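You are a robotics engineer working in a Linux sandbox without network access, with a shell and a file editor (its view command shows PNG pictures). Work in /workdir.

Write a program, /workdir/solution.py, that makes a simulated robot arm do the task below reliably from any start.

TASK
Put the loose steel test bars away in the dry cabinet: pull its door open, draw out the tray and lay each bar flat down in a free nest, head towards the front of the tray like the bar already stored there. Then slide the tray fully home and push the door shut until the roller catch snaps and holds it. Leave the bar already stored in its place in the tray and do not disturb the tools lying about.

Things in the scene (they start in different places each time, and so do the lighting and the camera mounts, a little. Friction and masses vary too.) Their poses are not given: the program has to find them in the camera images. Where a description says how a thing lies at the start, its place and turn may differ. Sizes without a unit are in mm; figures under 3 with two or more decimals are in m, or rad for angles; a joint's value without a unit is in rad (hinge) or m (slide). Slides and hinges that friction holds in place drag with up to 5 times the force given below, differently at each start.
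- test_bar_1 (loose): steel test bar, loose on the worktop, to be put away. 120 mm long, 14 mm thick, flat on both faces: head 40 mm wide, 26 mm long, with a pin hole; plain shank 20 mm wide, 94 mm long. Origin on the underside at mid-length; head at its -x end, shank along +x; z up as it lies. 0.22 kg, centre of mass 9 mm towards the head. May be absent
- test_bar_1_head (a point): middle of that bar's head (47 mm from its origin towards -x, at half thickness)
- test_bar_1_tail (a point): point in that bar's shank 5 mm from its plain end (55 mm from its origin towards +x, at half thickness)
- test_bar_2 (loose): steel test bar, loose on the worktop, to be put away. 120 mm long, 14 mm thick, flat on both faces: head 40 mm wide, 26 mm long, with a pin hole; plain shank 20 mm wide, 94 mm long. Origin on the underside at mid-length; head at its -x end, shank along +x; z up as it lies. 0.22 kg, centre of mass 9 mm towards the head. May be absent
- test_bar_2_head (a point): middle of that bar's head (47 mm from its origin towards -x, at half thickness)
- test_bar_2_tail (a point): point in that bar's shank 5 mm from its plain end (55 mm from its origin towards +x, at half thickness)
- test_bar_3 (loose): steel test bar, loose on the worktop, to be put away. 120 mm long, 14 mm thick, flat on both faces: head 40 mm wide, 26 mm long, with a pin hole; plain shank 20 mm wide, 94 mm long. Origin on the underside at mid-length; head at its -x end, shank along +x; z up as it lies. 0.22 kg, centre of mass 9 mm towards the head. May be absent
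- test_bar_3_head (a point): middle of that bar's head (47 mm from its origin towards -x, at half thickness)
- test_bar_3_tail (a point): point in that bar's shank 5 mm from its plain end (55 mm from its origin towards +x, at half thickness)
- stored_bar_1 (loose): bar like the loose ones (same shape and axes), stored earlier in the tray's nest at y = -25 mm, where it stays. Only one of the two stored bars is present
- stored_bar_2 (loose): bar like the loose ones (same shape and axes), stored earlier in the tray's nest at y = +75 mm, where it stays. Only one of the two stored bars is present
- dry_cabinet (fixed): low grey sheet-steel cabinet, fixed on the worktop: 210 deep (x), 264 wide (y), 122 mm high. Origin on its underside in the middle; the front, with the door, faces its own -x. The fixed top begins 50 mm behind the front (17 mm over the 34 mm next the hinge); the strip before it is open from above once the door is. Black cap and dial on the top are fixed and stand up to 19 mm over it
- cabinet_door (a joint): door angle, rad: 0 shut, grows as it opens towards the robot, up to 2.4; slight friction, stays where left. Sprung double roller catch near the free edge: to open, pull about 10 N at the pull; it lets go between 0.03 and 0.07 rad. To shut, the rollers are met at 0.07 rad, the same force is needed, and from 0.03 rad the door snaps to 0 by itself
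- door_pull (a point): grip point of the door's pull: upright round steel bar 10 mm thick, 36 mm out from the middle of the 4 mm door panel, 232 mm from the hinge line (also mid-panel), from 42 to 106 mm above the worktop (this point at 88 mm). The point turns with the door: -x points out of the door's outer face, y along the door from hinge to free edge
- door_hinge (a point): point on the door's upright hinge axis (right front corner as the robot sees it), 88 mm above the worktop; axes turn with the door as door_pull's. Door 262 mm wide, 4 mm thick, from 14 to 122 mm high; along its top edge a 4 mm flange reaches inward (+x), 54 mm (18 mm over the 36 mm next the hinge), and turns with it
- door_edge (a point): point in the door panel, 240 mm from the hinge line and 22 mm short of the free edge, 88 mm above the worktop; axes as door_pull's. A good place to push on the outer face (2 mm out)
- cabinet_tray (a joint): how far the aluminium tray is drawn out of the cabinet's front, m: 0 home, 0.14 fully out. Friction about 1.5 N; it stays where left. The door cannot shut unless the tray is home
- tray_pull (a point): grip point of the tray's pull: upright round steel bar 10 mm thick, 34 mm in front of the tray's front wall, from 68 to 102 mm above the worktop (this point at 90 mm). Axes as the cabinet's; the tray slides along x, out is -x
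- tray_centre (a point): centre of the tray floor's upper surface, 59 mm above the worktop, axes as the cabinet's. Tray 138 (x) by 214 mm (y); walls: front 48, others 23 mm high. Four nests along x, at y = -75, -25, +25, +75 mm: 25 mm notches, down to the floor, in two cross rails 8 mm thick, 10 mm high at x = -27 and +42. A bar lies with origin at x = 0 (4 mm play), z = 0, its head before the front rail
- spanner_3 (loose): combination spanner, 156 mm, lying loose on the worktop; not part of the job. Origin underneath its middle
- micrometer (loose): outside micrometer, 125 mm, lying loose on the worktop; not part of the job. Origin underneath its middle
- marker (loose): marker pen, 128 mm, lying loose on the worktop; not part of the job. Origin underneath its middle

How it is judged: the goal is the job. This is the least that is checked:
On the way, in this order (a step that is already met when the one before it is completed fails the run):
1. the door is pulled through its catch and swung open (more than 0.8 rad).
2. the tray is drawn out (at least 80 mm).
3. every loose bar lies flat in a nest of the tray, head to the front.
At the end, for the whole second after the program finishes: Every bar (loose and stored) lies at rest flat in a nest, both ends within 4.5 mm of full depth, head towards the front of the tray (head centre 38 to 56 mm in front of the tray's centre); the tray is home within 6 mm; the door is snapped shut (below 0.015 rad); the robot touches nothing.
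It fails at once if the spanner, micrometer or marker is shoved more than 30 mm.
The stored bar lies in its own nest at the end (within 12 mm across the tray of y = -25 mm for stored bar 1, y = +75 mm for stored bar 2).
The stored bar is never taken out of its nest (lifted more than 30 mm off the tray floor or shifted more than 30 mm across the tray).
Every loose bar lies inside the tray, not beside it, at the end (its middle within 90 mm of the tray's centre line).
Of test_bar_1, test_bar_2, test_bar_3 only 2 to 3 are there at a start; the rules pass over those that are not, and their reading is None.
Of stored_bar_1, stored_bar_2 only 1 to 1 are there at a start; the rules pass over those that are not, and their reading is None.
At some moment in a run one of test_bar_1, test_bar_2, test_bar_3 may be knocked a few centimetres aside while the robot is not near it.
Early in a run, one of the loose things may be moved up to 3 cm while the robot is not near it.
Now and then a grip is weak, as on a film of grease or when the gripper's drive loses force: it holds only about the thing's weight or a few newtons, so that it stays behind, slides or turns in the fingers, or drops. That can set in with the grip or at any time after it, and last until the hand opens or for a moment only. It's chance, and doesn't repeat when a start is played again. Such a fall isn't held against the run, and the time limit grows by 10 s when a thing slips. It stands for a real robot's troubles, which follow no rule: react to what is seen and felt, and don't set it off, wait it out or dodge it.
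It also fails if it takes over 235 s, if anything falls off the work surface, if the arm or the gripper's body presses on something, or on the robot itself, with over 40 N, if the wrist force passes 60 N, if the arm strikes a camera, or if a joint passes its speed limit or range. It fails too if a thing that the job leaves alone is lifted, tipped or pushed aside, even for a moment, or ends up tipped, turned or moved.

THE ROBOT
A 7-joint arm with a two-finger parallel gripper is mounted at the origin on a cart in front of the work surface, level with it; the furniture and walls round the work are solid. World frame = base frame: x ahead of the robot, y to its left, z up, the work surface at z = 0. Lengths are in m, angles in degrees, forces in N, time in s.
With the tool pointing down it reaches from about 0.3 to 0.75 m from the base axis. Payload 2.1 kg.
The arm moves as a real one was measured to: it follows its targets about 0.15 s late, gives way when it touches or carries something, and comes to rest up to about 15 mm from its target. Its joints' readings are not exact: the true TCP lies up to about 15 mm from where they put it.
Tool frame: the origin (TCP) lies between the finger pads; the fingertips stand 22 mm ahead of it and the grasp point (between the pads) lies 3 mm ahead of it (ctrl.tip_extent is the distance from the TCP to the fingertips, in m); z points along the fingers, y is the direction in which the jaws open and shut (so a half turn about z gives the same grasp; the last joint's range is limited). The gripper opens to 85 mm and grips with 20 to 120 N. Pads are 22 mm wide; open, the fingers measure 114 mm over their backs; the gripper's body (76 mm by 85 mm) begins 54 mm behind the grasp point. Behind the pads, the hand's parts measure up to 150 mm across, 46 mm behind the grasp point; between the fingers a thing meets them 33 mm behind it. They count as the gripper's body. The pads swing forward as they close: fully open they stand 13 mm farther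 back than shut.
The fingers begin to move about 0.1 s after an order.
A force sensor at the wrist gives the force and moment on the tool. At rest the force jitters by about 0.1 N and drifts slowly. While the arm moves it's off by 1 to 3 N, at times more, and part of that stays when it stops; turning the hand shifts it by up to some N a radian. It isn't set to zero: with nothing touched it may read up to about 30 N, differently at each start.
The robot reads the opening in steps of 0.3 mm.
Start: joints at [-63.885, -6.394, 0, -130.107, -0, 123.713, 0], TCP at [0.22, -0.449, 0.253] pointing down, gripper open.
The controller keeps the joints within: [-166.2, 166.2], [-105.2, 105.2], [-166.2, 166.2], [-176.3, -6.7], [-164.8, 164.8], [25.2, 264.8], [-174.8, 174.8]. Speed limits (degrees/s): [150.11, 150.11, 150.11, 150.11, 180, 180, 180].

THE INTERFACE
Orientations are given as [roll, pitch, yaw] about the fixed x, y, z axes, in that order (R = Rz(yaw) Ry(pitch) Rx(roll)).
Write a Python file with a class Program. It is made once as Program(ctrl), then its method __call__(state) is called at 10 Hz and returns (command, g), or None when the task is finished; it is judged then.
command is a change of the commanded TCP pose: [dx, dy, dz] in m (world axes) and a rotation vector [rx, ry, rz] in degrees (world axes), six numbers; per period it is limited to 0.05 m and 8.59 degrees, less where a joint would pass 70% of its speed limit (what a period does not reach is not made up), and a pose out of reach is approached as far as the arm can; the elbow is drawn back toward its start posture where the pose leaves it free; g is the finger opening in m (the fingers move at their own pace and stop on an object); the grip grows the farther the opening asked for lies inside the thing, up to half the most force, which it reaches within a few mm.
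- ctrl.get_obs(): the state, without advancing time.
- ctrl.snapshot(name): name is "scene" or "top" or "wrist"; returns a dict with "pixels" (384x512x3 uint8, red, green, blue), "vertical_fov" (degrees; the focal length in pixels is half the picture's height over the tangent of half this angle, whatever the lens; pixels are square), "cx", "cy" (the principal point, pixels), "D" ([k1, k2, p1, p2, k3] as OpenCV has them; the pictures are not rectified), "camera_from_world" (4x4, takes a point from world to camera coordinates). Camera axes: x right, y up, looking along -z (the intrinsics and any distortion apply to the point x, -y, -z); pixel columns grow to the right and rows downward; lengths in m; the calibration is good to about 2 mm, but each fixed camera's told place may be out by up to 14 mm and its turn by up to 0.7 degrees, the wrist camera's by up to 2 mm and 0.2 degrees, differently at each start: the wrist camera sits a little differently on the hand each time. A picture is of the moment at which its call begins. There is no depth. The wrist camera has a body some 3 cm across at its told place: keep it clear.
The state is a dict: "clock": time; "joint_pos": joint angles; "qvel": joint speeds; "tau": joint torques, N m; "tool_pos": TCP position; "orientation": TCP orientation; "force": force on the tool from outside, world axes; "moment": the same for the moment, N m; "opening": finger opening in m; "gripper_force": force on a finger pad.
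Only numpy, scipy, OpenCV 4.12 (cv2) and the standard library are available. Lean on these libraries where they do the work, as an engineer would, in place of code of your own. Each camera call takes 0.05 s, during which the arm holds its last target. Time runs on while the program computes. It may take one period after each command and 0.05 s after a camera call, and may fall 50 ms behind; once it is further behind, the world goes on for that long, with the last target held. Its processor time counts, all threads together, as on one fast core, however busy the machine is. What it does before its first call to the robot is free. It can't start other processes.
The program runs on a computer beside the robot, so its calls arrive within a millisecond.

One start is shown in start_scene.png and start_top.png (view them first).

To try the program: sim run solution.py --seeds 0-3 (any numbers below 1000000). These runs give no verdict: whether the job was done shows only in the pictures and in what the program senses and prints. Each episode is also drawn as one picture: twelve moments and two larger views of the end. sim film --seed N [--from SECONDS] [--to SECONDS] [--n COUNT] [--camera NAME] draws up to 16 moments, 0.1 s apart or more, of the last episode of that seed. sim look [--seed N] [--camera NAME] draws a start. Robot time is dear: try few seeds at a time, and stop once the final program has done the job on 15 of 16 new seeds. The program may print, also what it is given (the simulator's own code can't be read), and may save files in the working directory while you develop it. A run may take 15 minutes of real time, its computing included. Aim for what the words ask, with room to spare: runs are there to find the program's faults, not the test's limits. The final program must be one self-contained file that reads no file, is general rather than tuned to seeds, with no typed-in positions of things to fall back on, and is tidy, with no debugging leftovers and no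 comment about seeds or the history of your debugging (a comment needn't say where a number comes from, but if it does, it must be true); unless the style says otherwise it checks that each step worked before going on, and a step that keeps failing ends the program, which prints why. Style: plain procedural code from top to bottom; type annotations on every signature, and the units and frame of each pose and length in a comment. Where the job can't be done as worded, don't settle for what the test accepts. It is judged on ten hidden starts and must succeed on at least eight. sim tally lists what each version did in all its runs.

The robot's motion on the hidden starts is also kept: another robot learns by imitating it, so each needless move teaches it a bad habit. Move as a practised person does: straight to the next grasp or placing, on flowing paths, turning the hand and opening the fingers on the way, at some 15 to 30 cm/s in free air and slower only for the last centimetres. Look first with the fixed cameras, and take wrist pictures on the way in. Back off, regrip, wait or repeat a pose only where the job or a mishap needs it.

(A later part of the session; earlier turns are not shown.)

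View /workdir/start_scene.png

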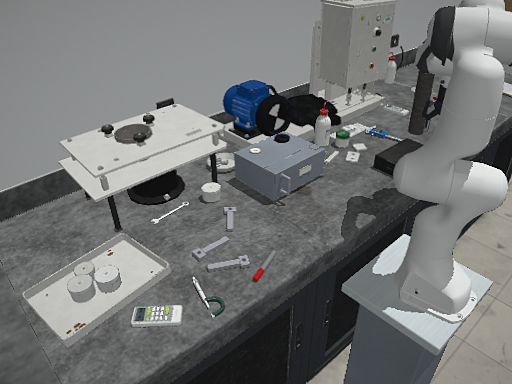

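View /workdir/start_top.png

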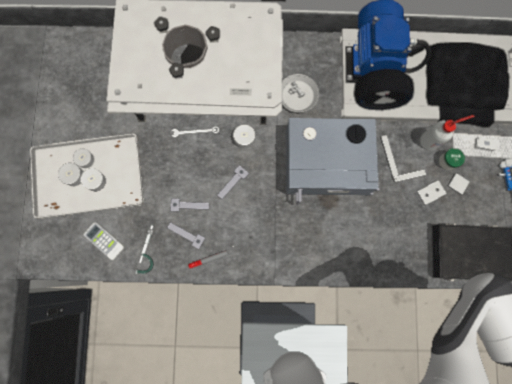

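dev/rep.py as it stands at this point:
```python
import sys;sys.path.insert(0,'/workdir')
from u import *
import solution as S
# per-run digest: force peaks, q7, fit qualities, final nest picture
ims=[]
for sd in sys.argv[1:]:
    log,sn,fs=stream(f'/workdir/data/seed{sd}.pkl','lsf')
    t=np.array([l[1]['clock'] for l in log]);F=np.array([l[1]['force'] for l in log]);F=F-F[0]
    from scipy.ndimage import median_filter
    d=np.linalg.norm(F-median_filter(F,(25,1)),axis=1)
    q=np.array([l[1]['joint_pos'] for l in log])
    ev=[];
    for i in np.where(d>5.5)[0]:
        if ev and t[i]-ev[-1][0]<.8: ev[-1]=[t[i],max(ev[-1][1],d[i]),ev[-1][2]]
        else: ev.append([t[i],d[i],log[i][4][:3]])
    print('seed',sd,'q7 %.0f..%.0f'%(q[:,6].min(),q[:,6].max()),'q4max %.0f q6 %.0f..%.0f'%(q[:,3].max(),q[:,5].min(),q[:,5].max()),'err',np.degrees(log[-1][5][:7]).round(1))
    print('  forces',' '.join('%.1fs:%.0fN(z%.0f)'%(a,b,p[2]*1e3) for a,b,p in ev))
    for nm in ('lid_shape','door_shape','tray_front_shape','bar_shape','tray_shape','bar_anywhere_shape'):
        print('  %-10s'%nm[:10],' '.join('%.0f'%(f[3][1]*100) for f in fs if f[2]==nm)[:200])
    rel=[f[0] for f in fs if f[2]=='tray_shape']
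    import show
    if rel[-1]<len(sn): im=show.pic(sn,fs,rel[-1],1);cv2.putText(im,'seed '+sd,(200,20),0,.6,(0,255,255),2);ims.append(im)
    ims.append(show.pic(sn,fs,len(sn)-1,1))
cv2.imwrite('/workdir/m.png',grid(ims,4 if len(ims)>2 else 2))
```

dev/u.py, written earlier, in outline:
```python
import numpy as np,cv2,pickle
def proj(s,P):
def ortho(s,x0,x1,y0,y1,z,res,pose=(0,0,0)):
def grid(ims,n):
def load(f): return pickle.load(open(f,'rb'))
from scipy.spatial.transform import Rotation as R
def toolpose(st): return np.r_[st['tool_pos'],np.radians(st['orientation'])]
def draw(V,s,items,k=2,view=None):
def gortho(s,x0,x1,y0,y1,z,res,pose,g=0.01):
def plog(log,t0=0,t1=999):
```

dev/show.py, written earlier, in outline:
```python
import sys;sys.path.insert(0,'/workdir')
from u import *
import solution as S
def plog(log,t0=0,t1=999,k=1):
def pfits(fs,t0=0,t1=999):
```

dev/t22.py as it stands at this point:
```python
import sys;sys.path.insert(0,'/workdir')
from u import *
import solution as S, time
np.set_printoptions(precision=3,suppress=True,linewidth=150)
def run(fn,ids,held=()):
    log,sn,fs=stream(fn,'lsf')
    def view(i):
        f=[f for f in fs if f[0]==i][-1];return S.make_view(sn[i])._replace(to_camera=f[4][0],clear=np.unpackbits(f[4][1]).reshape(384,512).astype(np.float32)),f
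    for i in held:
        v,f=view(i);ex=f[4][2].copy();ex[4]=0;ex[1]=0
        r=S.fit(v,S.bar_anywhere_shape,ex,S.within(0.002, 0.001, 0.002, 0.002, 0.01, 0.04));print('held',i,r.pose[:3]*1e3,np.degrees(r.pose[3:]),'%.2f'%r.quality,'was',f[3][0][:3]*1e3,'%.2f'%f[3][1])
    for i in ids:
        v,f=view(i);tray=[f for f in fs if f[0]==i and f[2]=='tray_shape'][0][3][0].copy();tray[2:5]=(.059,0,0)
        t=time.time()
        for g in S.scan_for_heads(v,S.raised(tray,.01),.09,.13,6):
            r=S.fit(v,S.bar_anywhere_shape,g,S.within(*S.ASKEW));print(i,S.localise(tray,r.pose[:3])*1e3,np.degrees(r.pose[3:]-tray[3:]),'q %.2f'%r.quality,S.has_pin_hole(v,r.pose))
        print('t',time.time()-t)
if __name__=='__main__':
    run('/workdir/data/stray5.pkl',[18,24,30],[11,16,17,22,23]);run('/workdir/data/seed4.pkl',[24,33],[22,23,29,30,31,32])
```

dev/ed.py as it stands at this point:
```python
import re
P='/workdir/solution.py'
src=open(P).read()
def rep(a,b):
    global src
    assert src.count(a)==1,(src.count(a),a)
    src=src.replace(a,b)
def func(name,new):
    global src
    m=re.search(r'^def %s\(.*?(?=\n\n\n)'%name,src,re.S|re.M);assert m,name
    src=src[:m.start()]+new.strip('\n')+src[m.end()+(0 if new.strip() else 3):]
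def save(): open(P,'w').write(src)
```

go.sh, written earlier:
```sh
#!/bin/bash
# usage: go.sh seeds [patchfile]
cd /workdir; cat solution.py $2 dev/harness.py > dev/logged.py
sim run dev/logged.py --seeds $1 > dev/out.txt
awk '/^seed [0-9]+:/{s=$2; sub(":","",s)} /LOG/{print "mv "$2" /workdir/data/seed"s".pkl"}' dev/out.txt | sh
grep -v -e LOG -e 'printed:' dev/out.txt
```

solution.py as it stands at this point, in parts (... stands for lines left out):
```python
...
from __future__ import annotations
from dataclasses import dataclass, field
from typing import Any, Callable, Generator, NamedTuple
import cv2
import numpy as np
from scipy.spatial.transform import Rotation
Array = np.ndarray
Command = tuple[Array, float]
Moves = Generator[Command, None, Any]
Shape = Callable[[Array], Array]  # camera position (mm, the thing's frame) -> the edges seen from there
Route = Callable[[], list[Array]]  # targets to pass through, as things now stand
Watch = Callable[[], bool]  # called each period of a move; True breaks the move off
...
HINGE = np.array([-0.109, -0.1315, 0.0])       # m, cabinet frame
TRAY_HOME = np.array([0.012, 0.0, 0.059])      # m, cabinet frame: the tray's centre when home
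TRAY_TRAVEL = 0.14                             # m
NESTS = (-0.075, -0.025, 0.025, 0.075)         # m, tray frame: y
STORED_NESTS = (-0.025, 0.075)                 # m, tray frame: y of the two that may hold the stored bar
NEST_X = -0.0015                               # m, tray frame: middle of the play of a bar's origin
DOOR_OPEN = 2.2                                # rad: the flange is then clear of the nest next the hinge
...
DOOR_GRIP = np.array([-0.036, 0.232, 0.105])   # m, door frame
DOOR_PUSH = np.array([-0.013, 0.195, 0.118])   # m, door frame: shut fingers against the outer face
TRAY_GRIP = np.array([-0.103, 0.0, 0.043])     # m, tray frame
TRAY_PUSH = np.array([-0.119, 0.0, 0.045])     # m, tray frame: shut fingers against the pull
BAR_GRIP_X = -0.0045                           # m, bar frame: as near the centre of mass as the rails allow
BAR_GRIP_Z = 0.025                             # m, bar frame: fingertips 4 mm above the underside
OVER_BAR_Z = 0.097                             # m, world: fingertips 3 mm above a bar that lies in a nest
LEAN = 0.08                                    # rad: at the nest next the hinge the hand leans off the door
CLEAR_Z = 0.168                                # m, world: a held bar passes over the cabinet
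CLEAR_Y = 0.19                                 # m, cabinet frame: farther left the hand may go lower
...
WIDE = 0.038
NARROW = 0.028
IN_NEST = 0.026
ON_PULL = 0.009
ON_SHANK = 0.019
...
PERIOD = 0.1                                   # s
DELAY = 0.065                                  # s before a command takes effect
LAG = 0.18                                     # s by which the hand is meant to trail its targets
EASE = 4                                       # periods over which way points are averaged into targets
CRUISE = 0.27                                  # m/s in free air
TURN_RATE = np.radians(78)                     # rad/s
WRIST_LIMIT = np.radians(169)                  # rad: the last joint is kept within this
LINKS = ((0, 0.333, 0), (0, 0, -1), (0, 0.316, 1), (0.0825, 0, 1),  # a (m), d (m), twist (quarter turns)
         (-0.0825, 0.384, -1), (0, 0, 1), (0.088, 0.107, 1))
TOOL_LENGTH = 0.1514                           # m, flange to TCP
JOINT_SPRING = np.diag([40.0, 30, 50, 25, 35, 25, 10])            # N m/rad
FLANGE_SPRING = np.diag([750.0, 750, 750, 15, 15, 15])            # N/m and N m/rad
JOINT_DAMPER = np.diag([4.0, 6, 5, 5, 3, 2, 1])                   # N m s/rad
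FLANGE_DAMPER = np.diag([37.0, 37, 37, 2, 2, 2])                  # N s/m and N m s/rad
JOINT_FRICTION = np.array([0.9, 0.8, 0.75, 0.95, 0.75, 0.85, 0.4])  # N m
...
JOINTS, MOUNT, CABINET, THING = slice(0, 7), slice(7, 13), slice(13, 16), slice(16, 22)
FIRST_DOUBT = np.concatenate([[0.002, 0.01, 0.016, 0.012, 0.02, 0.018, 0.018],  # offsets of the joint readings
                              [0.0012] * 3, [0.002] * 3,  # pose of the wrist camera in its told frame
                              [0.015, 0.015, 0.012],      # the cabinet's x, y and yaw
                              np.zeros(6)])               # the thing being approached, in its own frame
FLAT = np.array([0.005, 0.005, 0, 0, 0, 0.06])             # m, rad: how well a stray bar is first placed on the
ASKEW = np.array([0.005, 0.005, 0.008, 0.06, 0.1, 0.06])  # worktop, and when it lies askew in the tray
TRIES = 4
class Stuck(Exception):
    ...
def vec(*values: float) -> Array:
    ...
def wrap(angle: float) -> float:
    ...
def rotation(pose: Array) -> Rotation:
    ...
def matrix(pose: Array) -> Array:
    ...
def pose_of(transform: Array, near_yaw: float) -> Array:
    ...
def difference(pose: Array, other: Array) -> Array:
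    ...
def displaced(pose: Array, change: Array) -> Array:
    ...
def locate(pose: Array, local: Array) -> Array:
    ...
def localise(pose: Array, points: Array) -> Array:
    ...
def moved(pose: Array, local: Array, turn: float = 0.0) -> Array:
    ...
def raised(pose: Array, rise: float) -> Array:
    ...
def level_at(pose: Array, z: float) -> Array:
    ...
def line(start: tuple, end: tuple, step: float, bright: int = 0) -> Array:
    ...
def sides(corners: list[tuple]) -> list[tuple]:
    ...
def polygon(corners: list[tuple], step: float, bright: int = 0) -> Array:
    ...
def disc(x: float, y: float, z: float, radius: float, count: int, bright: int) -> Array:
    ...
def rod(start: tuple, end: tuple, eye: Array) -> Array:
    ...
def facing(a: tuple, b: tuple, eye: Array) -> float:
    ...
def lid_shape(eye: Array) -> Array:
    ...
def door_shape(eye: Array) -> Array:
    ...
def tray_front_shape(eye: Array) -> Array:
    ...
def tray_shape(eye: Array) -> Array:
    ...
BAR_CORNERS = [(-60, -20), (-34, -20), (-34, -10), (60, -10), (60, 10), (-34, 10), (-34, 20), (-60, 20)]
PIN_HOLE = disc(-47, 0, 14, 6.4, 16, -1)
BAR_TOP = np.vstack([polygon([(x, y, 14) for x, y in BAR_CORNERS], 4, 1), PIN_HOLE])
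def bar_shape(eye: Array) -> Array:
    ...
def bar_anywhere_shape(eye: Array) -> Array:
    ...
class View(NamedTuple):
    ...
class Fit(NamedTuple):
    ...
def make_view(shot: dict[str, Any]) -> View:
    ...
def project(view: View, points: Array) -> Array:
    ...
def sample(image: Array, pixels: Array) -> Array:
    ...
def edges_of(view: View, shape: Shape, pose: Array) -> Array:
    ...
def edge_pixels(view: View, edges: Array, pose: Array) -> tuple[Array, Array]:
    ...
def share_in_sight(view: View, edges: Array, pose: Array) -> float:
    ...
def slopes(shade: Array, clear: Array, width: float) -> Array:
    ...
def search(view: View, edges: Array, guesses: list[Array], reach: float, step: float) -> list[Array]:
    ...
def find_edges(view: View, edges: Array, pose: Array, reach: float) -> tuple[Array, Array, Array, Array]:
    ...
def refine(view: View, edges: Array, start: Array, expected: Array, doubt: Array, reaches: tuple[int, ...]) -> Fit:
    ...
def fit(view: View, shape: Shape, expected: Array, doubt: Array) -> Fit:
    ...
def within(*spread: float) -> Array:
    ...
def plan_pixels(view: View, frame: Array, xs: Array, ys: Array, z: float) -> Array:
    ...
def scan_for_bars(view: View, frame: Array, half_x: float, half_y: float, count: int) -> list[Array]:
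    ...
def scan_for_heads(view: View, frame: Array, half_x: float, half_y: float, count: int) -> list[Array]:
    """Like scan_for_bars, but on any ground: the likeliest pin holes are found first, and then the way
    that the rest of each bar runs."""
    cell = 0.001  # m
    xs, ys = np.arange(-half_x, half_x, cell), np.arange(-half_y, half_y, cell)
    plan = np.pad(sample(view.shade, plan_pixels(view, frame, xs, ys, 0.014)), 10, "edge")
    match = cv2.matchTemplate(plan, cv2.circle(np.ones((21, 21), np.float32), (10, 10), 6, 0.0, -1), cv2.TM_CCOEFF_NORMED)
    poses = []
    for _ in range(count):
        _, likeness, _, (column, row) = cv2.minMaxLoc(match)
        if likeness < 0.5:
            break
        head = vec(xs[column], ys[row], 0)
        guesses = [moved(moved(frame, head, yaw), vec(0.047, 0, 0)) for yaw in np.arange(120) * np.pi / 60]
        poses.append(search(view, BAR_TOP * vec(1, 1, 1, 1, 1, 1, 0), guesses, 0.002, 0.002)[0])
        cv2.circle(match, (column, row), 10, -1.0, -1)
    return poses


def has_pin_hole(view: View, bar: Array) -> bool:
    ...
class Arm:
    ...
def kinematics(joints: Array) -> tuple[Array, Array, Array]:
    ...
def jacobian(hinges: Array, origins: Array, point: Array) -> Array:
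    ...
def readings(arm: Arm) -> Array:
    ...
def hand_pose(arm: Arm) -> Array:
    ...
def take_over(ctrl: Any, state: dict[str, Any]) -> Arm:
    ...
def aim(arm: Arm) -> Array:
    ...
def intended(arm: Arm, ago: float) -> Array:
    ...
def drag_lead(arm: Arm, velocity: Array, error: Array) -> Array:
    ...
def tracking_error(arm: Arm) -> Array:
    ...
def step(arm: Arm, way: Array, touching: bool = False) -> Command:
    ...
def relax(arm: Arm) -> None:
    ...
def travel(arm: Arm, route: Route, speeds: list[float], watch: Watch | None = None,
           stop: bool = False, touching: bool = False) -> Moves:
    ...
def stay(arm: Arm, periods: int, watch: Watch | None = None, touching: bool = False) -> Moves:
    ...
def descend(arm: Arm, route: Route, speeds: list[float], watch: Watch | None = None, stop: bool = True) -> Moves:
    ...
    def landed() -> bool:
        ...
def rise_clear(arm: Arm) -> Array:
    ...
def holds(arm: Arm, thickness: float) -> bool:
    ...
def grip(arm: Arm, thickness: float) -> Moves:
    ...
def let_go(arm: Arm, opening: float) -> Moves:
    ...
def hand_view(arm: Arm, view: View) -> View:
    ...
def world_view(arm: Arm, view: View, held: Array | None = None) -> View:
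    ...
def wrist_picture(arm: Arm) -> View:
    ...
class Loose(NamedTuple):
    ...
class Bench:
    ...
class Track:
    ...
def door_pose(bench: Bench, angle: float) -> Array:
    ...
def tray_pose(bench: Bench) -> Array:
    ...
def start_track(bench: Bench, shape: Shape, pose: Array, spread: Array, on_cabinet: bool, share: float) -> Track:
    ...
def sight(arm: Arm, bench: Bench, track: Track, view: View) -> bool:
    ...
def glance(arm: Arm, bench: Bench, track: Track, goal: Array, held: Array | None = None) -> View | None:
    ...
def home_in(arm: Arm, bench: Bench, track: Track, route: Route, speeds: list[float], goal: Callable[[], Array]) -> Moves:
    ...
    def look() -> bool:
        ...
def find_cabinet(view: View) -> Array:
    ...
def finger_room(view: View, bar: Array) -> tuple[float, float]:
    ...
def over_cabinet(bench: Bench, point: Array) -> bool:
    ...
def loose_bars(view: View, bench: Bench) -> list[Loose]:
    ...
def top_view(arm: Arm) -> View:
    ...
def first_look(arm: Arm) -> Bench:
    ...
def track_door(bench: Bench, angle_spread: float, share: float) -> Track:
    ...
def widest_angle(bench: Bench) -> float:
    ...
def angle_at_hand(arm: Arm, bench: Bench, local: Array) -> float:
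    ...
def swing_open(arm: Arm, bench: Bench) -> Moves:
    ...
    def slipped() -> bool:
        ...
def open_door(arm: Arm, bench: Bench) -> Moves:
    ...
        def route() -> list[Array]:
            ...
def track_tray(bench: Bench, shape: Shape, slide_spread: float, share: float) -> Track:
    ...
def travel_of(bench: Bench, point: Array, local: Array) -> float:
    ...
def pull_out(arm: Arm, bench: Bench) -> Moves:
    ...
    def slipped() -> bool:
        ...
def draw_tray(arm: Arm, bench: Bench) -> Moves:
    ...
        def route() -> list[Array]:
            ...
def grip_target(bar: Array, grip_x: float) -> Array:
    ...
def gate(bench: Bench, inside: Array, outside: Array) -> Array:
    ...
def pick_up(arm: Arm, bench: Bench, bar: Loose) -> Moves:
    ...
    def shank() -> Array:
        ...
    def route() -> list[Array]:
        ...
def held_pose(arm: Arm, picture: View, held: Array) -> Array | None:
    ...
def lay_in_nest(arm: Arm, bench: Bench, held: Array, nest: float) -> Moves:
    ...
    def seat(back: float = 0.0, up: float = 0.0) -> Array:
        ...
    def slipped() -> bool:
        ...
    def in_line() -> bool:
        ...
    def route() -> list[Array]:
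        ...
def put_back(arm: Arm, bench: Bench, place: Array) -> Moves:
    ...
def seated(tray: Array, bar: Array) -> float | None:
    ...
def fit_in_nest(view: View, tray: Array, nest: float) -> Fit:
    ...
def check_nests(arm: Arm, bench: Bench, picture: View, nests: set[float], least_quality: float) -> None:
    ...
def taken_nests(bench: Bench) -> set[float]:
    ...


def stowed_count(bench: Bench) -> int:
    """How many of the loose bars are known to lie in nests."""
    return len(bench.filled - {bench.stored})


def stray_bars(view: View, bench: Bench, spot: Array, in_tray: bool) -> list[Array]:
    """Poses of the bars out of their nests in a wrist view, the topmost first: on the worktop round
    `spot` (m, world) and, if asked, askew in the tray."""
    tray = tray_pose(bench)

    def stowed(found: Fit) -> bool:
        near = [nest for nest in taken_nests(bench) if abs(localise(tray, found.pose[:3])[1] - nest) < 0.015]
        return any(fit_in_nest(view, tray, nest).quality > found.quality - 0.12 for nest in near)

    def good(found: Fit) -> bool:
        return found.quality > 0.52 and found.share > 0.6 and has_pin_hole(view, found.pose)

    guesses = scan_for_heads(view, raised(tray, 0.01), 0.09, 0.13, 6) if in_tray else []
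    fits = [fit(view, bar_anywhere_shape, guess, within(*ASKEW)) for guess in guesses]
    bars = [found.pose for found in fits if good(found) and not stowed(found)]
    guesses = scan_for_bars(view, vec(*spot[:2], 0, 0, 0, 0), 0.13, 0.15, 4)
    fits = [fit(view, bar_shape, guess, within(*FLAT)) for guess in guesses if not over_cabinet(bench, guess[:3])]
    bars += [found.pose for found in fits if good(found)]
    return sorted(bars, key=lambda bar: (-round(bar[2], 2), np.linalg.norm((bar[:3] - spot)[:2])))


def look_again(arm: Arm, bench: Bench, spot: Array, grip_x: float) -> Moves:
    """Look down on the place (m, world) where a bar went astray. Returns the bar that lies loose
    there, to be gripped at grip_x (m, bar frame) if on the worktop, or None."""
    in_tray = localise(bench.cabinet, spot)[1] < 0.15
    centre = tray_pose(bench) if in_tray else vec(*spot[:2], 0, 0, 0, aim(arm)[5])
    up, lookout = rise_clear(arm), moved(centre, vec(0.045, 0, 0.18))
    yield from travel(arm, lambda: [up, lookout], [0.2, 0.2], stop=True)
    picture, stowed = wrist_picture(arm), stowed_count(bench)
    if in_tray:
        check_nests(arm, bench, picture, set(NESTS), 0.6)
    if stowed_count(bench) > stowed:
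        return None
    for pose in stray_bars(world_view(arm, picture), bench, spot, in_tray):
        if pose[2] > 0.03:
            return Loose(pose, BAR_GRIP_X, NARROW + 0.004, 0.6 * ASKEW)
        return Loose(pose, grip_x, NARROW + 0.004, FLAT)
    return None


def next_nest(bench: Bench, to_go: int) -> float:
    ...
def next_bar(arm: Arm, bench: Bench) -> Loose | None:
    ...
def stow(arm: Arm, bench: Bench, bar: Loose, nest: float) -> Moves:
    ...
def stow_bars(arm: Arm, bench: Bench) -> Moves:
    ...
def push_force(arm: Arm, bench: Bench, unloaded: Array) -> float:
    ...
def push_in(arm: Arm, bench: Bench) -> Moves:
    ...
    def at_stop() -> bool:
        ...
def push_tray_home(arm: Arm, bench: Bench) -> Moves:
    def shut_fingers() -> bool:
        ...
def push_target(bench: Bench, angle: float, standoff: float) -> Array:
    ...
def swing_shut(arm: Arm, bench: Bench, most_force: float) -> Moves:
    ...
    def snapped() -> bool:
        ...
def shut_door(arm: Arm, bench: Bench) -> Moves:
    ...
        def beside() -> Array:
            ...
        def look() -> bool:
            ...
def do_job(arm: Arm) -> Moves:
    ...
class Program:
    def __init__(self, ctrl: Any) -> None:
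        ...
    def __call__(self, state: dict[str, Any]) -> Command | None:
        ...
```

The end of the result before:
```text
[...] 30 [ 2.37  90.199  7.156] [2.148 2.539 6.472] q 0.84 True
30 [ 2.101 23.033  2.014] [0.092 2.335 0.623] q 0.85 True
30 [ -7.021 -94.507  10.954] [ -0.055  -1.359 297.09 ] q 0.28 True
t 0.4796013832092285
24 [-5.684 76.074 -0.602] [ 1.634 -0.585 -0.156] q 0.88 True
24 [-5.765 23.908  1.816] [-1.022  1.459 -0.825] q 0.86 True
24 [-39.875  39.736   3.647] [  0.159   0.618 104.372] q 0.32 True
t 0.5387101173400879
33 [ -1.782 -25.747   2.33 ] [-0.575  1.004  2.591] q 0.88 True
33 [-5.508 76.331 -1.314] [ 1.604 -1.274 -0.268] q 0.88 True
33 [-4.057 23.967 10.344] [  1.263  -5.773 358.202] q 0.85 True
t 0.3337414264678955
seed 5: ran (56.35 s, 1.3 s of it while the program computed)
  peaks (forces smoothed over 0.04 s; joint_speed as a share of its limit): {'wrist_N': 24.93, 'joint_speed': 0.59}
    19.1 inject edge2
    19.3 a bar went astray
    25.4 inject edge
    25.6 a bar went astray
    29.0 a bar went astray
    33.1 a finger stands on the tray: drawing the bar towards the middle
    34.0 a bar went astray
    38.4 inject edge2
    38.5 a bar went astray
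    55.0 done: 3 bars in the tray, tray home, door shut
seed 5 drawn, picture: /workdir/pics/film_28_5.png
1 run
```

```bash
cd /workdir/dev && python3 rep.py 5; python3 show.py 5 l 27.6 29.1; python3 - <<'E'
from u import *
import show
log,sn,fs=stream('/workdir/data/seed5.pkl','lsf')
ids=[i for i in range(len(sn)) if 19.5<sn[i]['state']['clock']<47 and sn[i]['name']=='wrist' and any(f[0]==i and f[2]!='bar_shape' for f in fs)]
print(ids)
fs2=[f for f in fs if f[2]=='bar_anywhere_shape' and f[3][1]>.55]
cv2.imwrite('/workdir/m.png',grid([show.pic(sn,fs2,i,1) for i in ids][:24],4))
E
```

View /workdir/m.png

```text
seed 5 q7 -161..171 q4max -108 q6 123..152 err [-0.   0.1  0.7 -0.1  1.3 -0.6  0.5]
  forces 4.9s:13N(z103) 11.2s:12N(z101) 13.1s:17N(z101) 29.1s:25N(z129) 33.0s:20N(z102) 38.2s:13N(z97) 42.1s:7N(z89) 48.8s:15N(z105) 54.1s:26N(z117)
  lid_shape  78
  door_shape 75 69 76 63 71 82
  tray_front 54 54
  bar_shape  59 76 76 74 79
  tray_shape 86 86 52 81 82 82 80 68 56 52
  bar_anywhe 75 67 24 15 85 85 73 78 22 16 82 83 22 16 64 36 50 83 50 27 29 30 26 26 18 82 86 26 23 27 27 52 84 81 82 78 25 20 82 51 80 24 26 58 52 78 81 84 84 83 28 19 85 76 85 34 24 49 81 85 79 79 88 78 81 80 71
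27.68  489  -26  186  -71 |e   1.3  -0.6   0.5  -0.2   0.1   0.4 |F   1.4  -1.2   1.5 |g 31.9 0 q7 46
27.83  478  -28  180  -79 |e   2.0  -0.3   1.2  -0.1   0.0   1.7 |F   0.0  -0.4  -0.5 |g 31.9 0 q7 56
27.93  468  -29  177  -86 |e  -0.4  -0.5   0.6   0.0   0.1  -0.6 |F   1.0   1.0   0.9 |g 31.9 0 q7 62
28.03  461  -30  172  -91 |e   0.8  -0.7   1.4  -0.0   0.1   0.1 |F  -0.4   0.1   2.6 |g 31.9 0 q7 69
28.18  457  -31  165  -94 |e   1.2  -1.0   0.2  -0.2   0.1   1.6 |F  -0.3   0.3  -0.2 |g 31.9 0 q7 79
28.28  456  -31  155  -95 |e  -1.0  -0.4  -0.4  -0.2   0.0   0.1 |F   0.2   0.3  -0.4 |g 31.9 0 q7 85
28.38  456  -31  141  -95 |e  -0.3   0.2   1.1  -0.2   0.0   0.8 |F   0.9  -0.9   0.5 |g 31.9 0 q7 90
28.53  456  -31  128  -95 |e  -2.0   1.2   3.6  -0.1   0.1   0.8 |F   0.0   0.4  -0.1 |g 31.9 0 q7 94
28.63  456  -31  118  -95 |e  -2.3   2.1   2.3   0.1   0.4   0.7 |F  -0.2   0.3   0.6 |g 31.9 0 q7 95
28.73  456  -31  111  -95 |e  -2.4   1.5   5.4   0.2   0.4   0.4 |F  -0.9  -0.5   0.2 |g 31.9 0 q7 95
28.88  456  -31  106  -95 |e   1.5  -0.1   7.7   0.7   0.2   0.1 |F   2.3  -1.3   6.8 |g 31.9 2 q7 96
28.98  459  -31  133  -95 |e   3.9  -0.3  11.4   1.0   0.1  -0.0 |F  -3.9  -0.7  25.4 |g 31.9 14 q7 96
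29.08  459  -31  143  -95 |e   4.9  -0.4  18.3   1.2   0.1  -0.1 |F  -3.0  -0.4  19.8 |g 31.9 10 q7 96
[13, 17, 18, 19, 20, 21, 22, 23, 24, 25, 26, 27, 28, 29, 30, 31, 32, 33, 34, 35, 36, 37, 38, 39, 40, 41]
```

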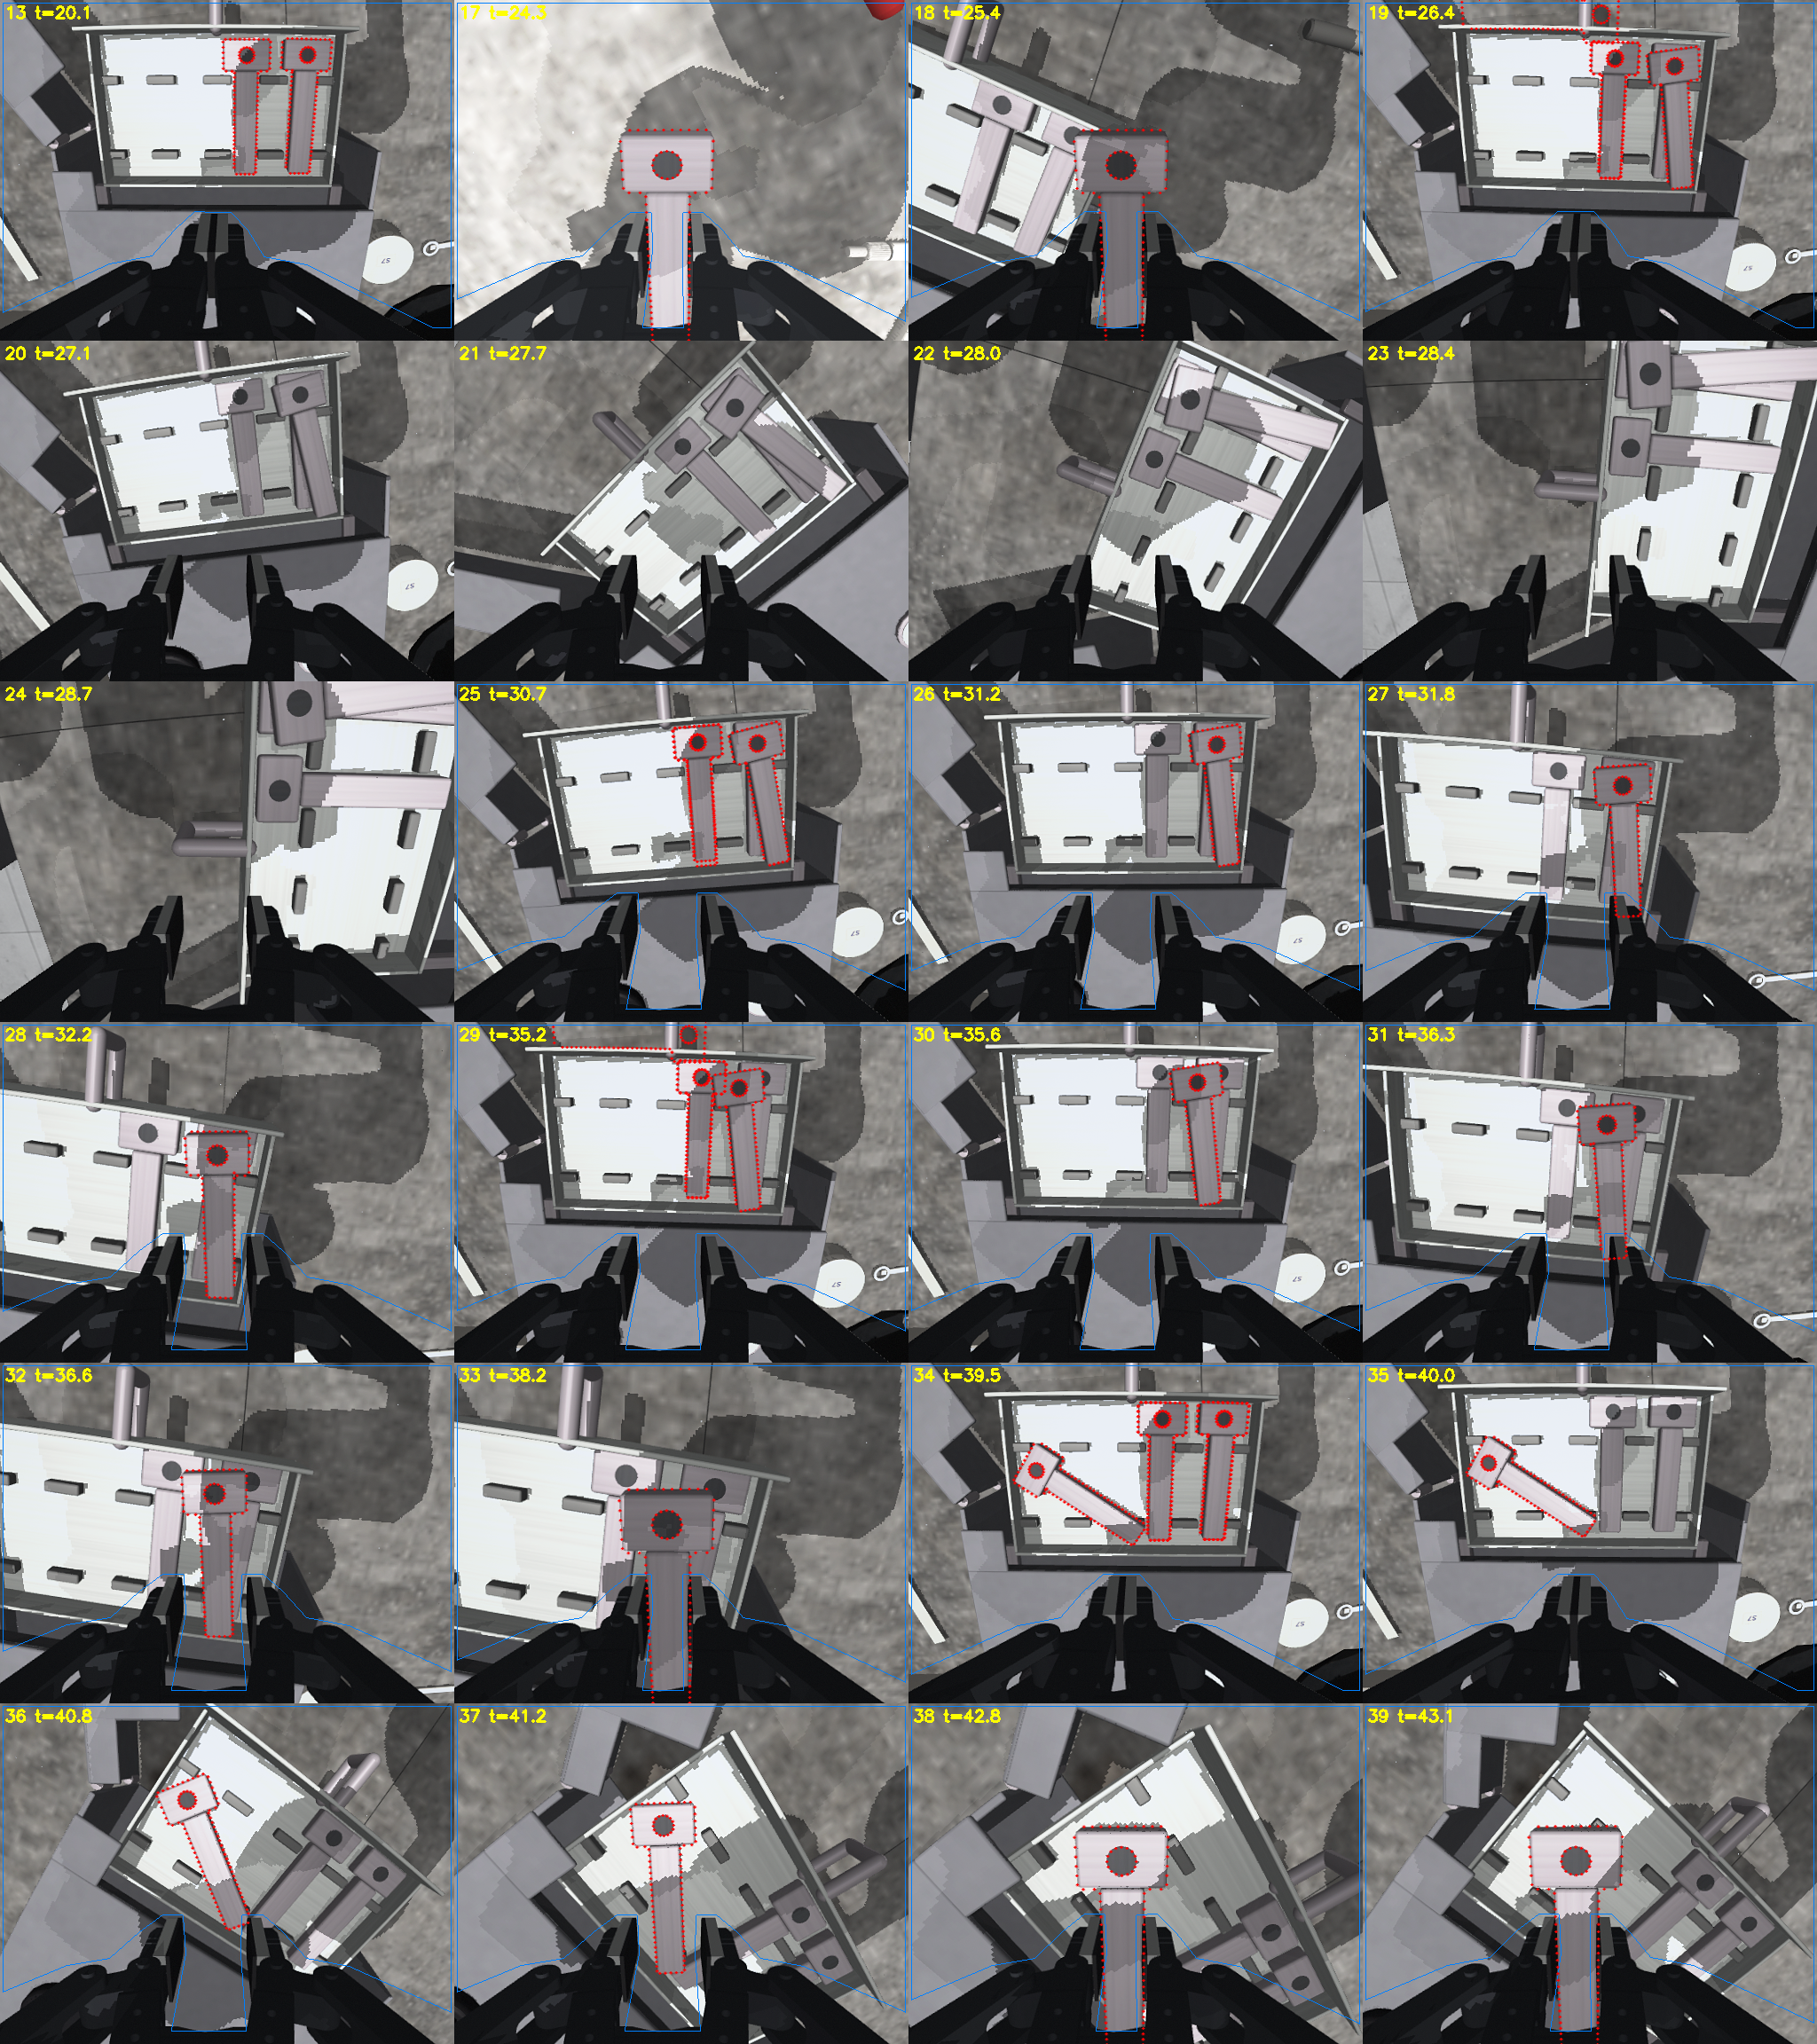

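```bash
cd /workdir/dev && cp ../data/seed5.pkl ../data/stray5b.pkl && cat > t24.py <<'E'
from t22 import *
_m=cv2.minMaxLoc
def mm(a):
    r=_m(a);print('   like %.2f'%r[1],end=';');return r
cv2.minMaxLoc=mm
run('/workdir/data/stray5b.pkl',[19,29,34]);run('/workdir/data/stray5.pkl',[18,24])
E
python3 t24.py
```

```text
   like 0.92;   like 0.80;   like 0.66;   like 0.64;   like 0.64;   like 0.64;19 [ 3.155 81.76  12.739] [2.681 0.191 9.603] q 0.82 True
19 [-0.226 25.321  4.647] [ 0.064 -0.719  0.243] q 0.81 True
19 [-44.454   2.741   7.087] [ -0.057  -0.93  110.53 ] q 0.21 True
19 [-51.111  -3.547   8.847] [ -0.311   1.683 101.452] q 0.22 False
19 [-78.785 -35.667  19.614] [  0.972  -2.893 270.513] q 0.65 True
19 [-45.215  47.063  10.672] [-0.877  1.913 92.662] q 0.33 False
t 0.3825352191925049
   like 0.91;   like 0.74;   like 0.68;   like 0.64;   like 0.63;   like 0.63;29 [ 3.166 63.896 12.304] [-0.286 -0.489 10.083] q 0.82 True
29 [-4.335 74.301  9.514] [ -0.219  -2.651 358.81 ] q 0.50 False
29 [-4.056 25.443  2.451] [-1.177  1.608  0.558] q 0.79 True
29 [-47.205   3.254  11.974] [ -0.077  -0.677 113.542] q 0.24 True
29 [-50.927  45.524  12.051] [-1.268  3.284 97.687] q 0.30 False
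29 [-52.308  -5.027   5.081] [  0.584   2.546 102.597] q 0.23 False
t 0.3677823543548584
   like 0.94;   like 0.93;   like 0.84;   like 0.63;   like 0.62;   like 0.62;34 [-5.32  77.2    2.369] [ 3.671  1.473 -0.053] q 0.82 True
34 [ 18.547 -42.647   5.094] [-2.002 -2.566 56.91 ] q 0.76 True
34 [-3.985 25.559  1.193] [-0.883  0.792  0.235] q 0.85 True
34 [21.126  4.308 14.799] [-0.527 -1.093  0.804] q 0.33 False
34 [12.746 -8.981  7.537] [ 0.575  5.037 44.66 ] q 0.22 False
34 [ -9.552 -88.955   3.656] [  0.937  -1.725 178.944] q 0.50 True
t 0.386094331741333
   like 0.90;   like 0.68;   like 0.64;   like 0.62;   like 0.60;   like 0.58;18 [ 3.884 56.007  9.029] [  1.998  -0.555 342.957] q 0.78 True
18 [-50.288   2.59   14.032] [ -0.497  -0.267 116.312] q 0.18 False
18 [ -7.883 -93.471   3.846] [  0.134   5.399 298.117] q 0.25 False
18 [-49.152  46.763  10.951] [  1.114   3.965 119.299] q 0.22 False
18 [44.842  3.256 16.648] [ 1.184  4.905 86.795] q 0.35 False
18 [ -10.411 -104.569   -6.547] [-0.395 -0.183  0.296] q 0.46 False
t 0.3877832889556885
   like 0.91;   like 0.73;   like 0.66;   like 0.63;   like 0.62;   like 0.61;24 [ 5.62  88.573 13.281] [ 1.363 -1.215  5.783] q 0.72 True
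24 [ 2.27  22.735  2.416] [-0.715  2.335  0.855] q 0.86 True
24 [-49.816   0.278   8.938] [ -1.189  -0.695 119.137] q 0.21 True
24 [-41.07   -6.877  13.459] [ -0.082  -0.175 104.065] q 0.22 False
24 [47.917  1.702 12.683] [-1.996  4.613 88.492] q 0.48 False
24 [ 46.072 -19.425  13.91 ] [ -0.259   6.088 273.434] q 0.44 False
t 0.36797118186950684
```

```bash
cd /workdir/dev && cat > e34.py <<'E'
from ed import *
func('stray_bars','''
def stray_bars(view: View, bench: Bench, spot: Array, in_tray: bool) -> list[Array]:
    """Poses of the bars out of their nests in a wrist view: if asked, those askew in the tray, the
    plainest first; then those on the worktop, the nearest to `spot` (m, world) first."""
    tray = tray_pose(bench)

    def plain(found: Fit) -> bool:
        return found.quality > 0.55 and found.share > 0.6 and has_pin_hole(view, found.pose)

    def askew(found: Fit) -> bool:
        along, across, _ = localise(tray, found.pose[:3])
        nested = [fit_in_nest(view, tray, nest).quality for nest in taken_nests(bench) if abs(across - nest) < 0.015]
        return abs(along) < 0.06 and found.quality > max(nested, default=0.0) + 0.12

    guesses = scan_for_heads(view, raised(tray, 0.01), 0.09, 0.13, 6) if in_tray else []
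    fits = [fit(view, bar_anywhere_shape, guess, within(*ASKEW)) for guess in guesses]
    bars = [found.pose for found in sorted(fits, key=lambda found: -found.quality) if plain(found) and askew(found)]
    guesses = scan_for_bars(view, vec(*spot[:2], 0, 0, 0, 0), 0.13, 0.15, 4)
    guesses.sort(key=lambda guess: np.linalg.norm((guess[:3] - spot)[:2]))
    fits = [fit(view, bar_shape, guess, within(*FLAT)) for guess in guesses if not over_cabinet(bench, guess[:3])]
    return bars + [found.pose for found in fits if plain(found)]
''')
rep("likeness < 0.5","likeness < 0.62")
save()
E
python3 e34.py; echo "MAXBAD=12" > pb.py; ./go.sh 20-23 dev/pb.py && python3 rep.py 20 21 22 23
```

View /workdir/m.png

```text
seed 20: ran (38.03 s, 0.28 s of it while the program computed)
  peaks (forces smoothed over 0.04 s; joint_speed as a share of its limit): {'wrist_N': 26.37, 'joint_speed': 0.59}
    36.7 done: 3 bars in the tray, tray home, door shut
seed 21: ran (72.03 s, 0.48 s of it while the program computed)
  peaks (forces smoothed over 0.04 s; joint_speed as a share of its limit): {'wrist_N': 13.73, 'joint_speed': 0.57}
    27.1 the bar came down on something
    31.7 a bar went astray
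    37.8 the bar came down on something
    39.7 the bar came down on something
    41.4 the bar came down on something
    46.1 a bar went astray
    52.3 the bar came down on something
    54.2 the bar came down on something
    56.2 the bar came down on something
    60.9 a bar went astray
    67.1 the bar came down on something
    69.0 the bar came down on something
    70.7 the bar came down on something
seed 22: ran (68.63 s, 0.42 s of it while the program computed)
  peaks (forces smoothed over 0.04 s; joint_speed as a share of its limit): {'wrist_N': 26.95, 'joint_speed': 0.58}
    26.4 the bar came down on something
    28.2 the bar came down on something
    30.2 the bar came down on something
    35.5 a bar went astray
    42.1 the bar came down on something
    43.8 the bar came down on something
    45.7 the bar came down on something
    51.0 a bar went astray
    67.3 done: 3 bars in the tray, tray home, door shut
seed 23: ran (45.69 s, 0.19 s of it while the program computed)
  peaks (forces smoothed over 0.04 s; joint_speed as a share of its limit): {'wrist_N': 25.24, 'joint_speed': 0.59}
    44.3 done: 4 bars in the tray, tray home, door shut
seed 20 drawn, picture: /workdir/pics/film_32_20.png
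seed 21 drawn, picture: /workdir/pics/film_32_21.png
seed 22 drawn, picture: /workdir/pics/film_32_22.png
seed 23 drawn, picture: /workdir/pics/film_32_23.png
4 run
seed 20 q7 -172..86 q4max -114 q6 124..152 err [-0.   0.4  1.   0.1  1.5 -0.5  0.3]
  forces 4.8s:16N(z103) 5.9s:9N(z104) 11.0s:10N(z101) 30.5s:7N(z105) 35.8s:22N(z118)
  lid_shape  79
  door_shape 68 65 50 75 81 60
  tray_front 58 65
  bar_shape  62 79 79 72 91 85
  tray_shape 64 62 60 45 66 64 53
  bar_anywhe 64 62 72 57 16 53 73 50 55 72 57
seed 21 q7 -160..164 q4max -104 q6 124..154 err [-0.   0.2  1.  -0.1  1.3 -0.4  0.6]
  forces 5.1s:16N(z103) 6.5s:8N(z103) 11.4s:7N(z101) 13.3s:9N(z101) 27.2s:7N(z93) 35.0s:22N(z24) 37.9s:9N(z93) 39.9s:7N(z93) 41.5s:12N(z93) 49.3s:22N(z24) 52.5s:6N(z92) 54.3s:6N(z92) 56.4s:6N(z91) 64.2s:23N(z24) 67.2s:8N(z93) 69.2s:8N(z93) 70.7s:14N(z93)
  lid_shape  80
  door_shape 63 68 64 66
  tray_front 65 69
  bar_shape  71 70 68 67 75 75 85 11 48 48 89 78 75 84 13 45 47 87 75 76 87 87 46 42 89 77 72
  tray_shape 69 65 54 51 52 50 41 51 47 48 51 44 52 46 47 50 43 51 44 50
  bar_anywhe 73 77 77 71 64 24 80 76 78 80 79 74 75 79 79 83 81 78 81 80 79 76 78 83 80 75 81 80
seed 22 q7 -172..16 q4max -88 q6 121..159 err [-0.  -0.1  0.4 -0.4  1.4 -0.3  0.5]
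  forces 4.8s:15N(z103) 5.8s:11N(z103) 7.1s:6N(z104) 10.9s:13N(z101) 12.8s:10N(z101) 26.5s:9N(z93) 28.4s:7N(z93) 30.4s:7N(z93) 38.8s:22N(z24) 42.3s:12N(z93) 43.8s:12N(z92) 45.9s:8N(z93) 54.3s:16N(z25) 61.1s:13N(z105) 63.8s:7N(z113) 66.5s:30N(z118)
  lid_shape  82
  door_shape 71 69 72 72 82 76
  tray_front 60 59
  bar_shape  69 76 69 85 78 78 85 43 22 22 87 86 75 85 44 34 23 86 84 75
  tray_shape 49 66 58 55 57 48 51 50 52 59 52 53 51 54 59 48
  bar_anywhe 73 78 81 67 51 30 73 78 79 77 72 75 71 83 76 75 74 74 68 81 77 68
seed 23 q7 -159..135 q4max -102 q6 124..155 err [-0.   0.5  0.8  0.1  1.4 -0.5  0.3]
  forces 5.0s:14N(z104) 6.3s:10N(z104) 11.2s:13N(z101) 13.1s:7N(z101) 36.8s:6N(z104) 38.1s:10N(z104) 43.4s:32N(z117)
  lid_shape  82
  door_shape 68 70 67 67 81 71
  tray_front 66 63
  bar_shape  58 79 80 83 82 72 79 80 84
  tray_shape 71 75 69 67 54 57 73 62 50 41 62 60 56
  bar_anywhe 72 75 80 79 82 67 20 81 72 83 78 64 79 71 78 75 65
```

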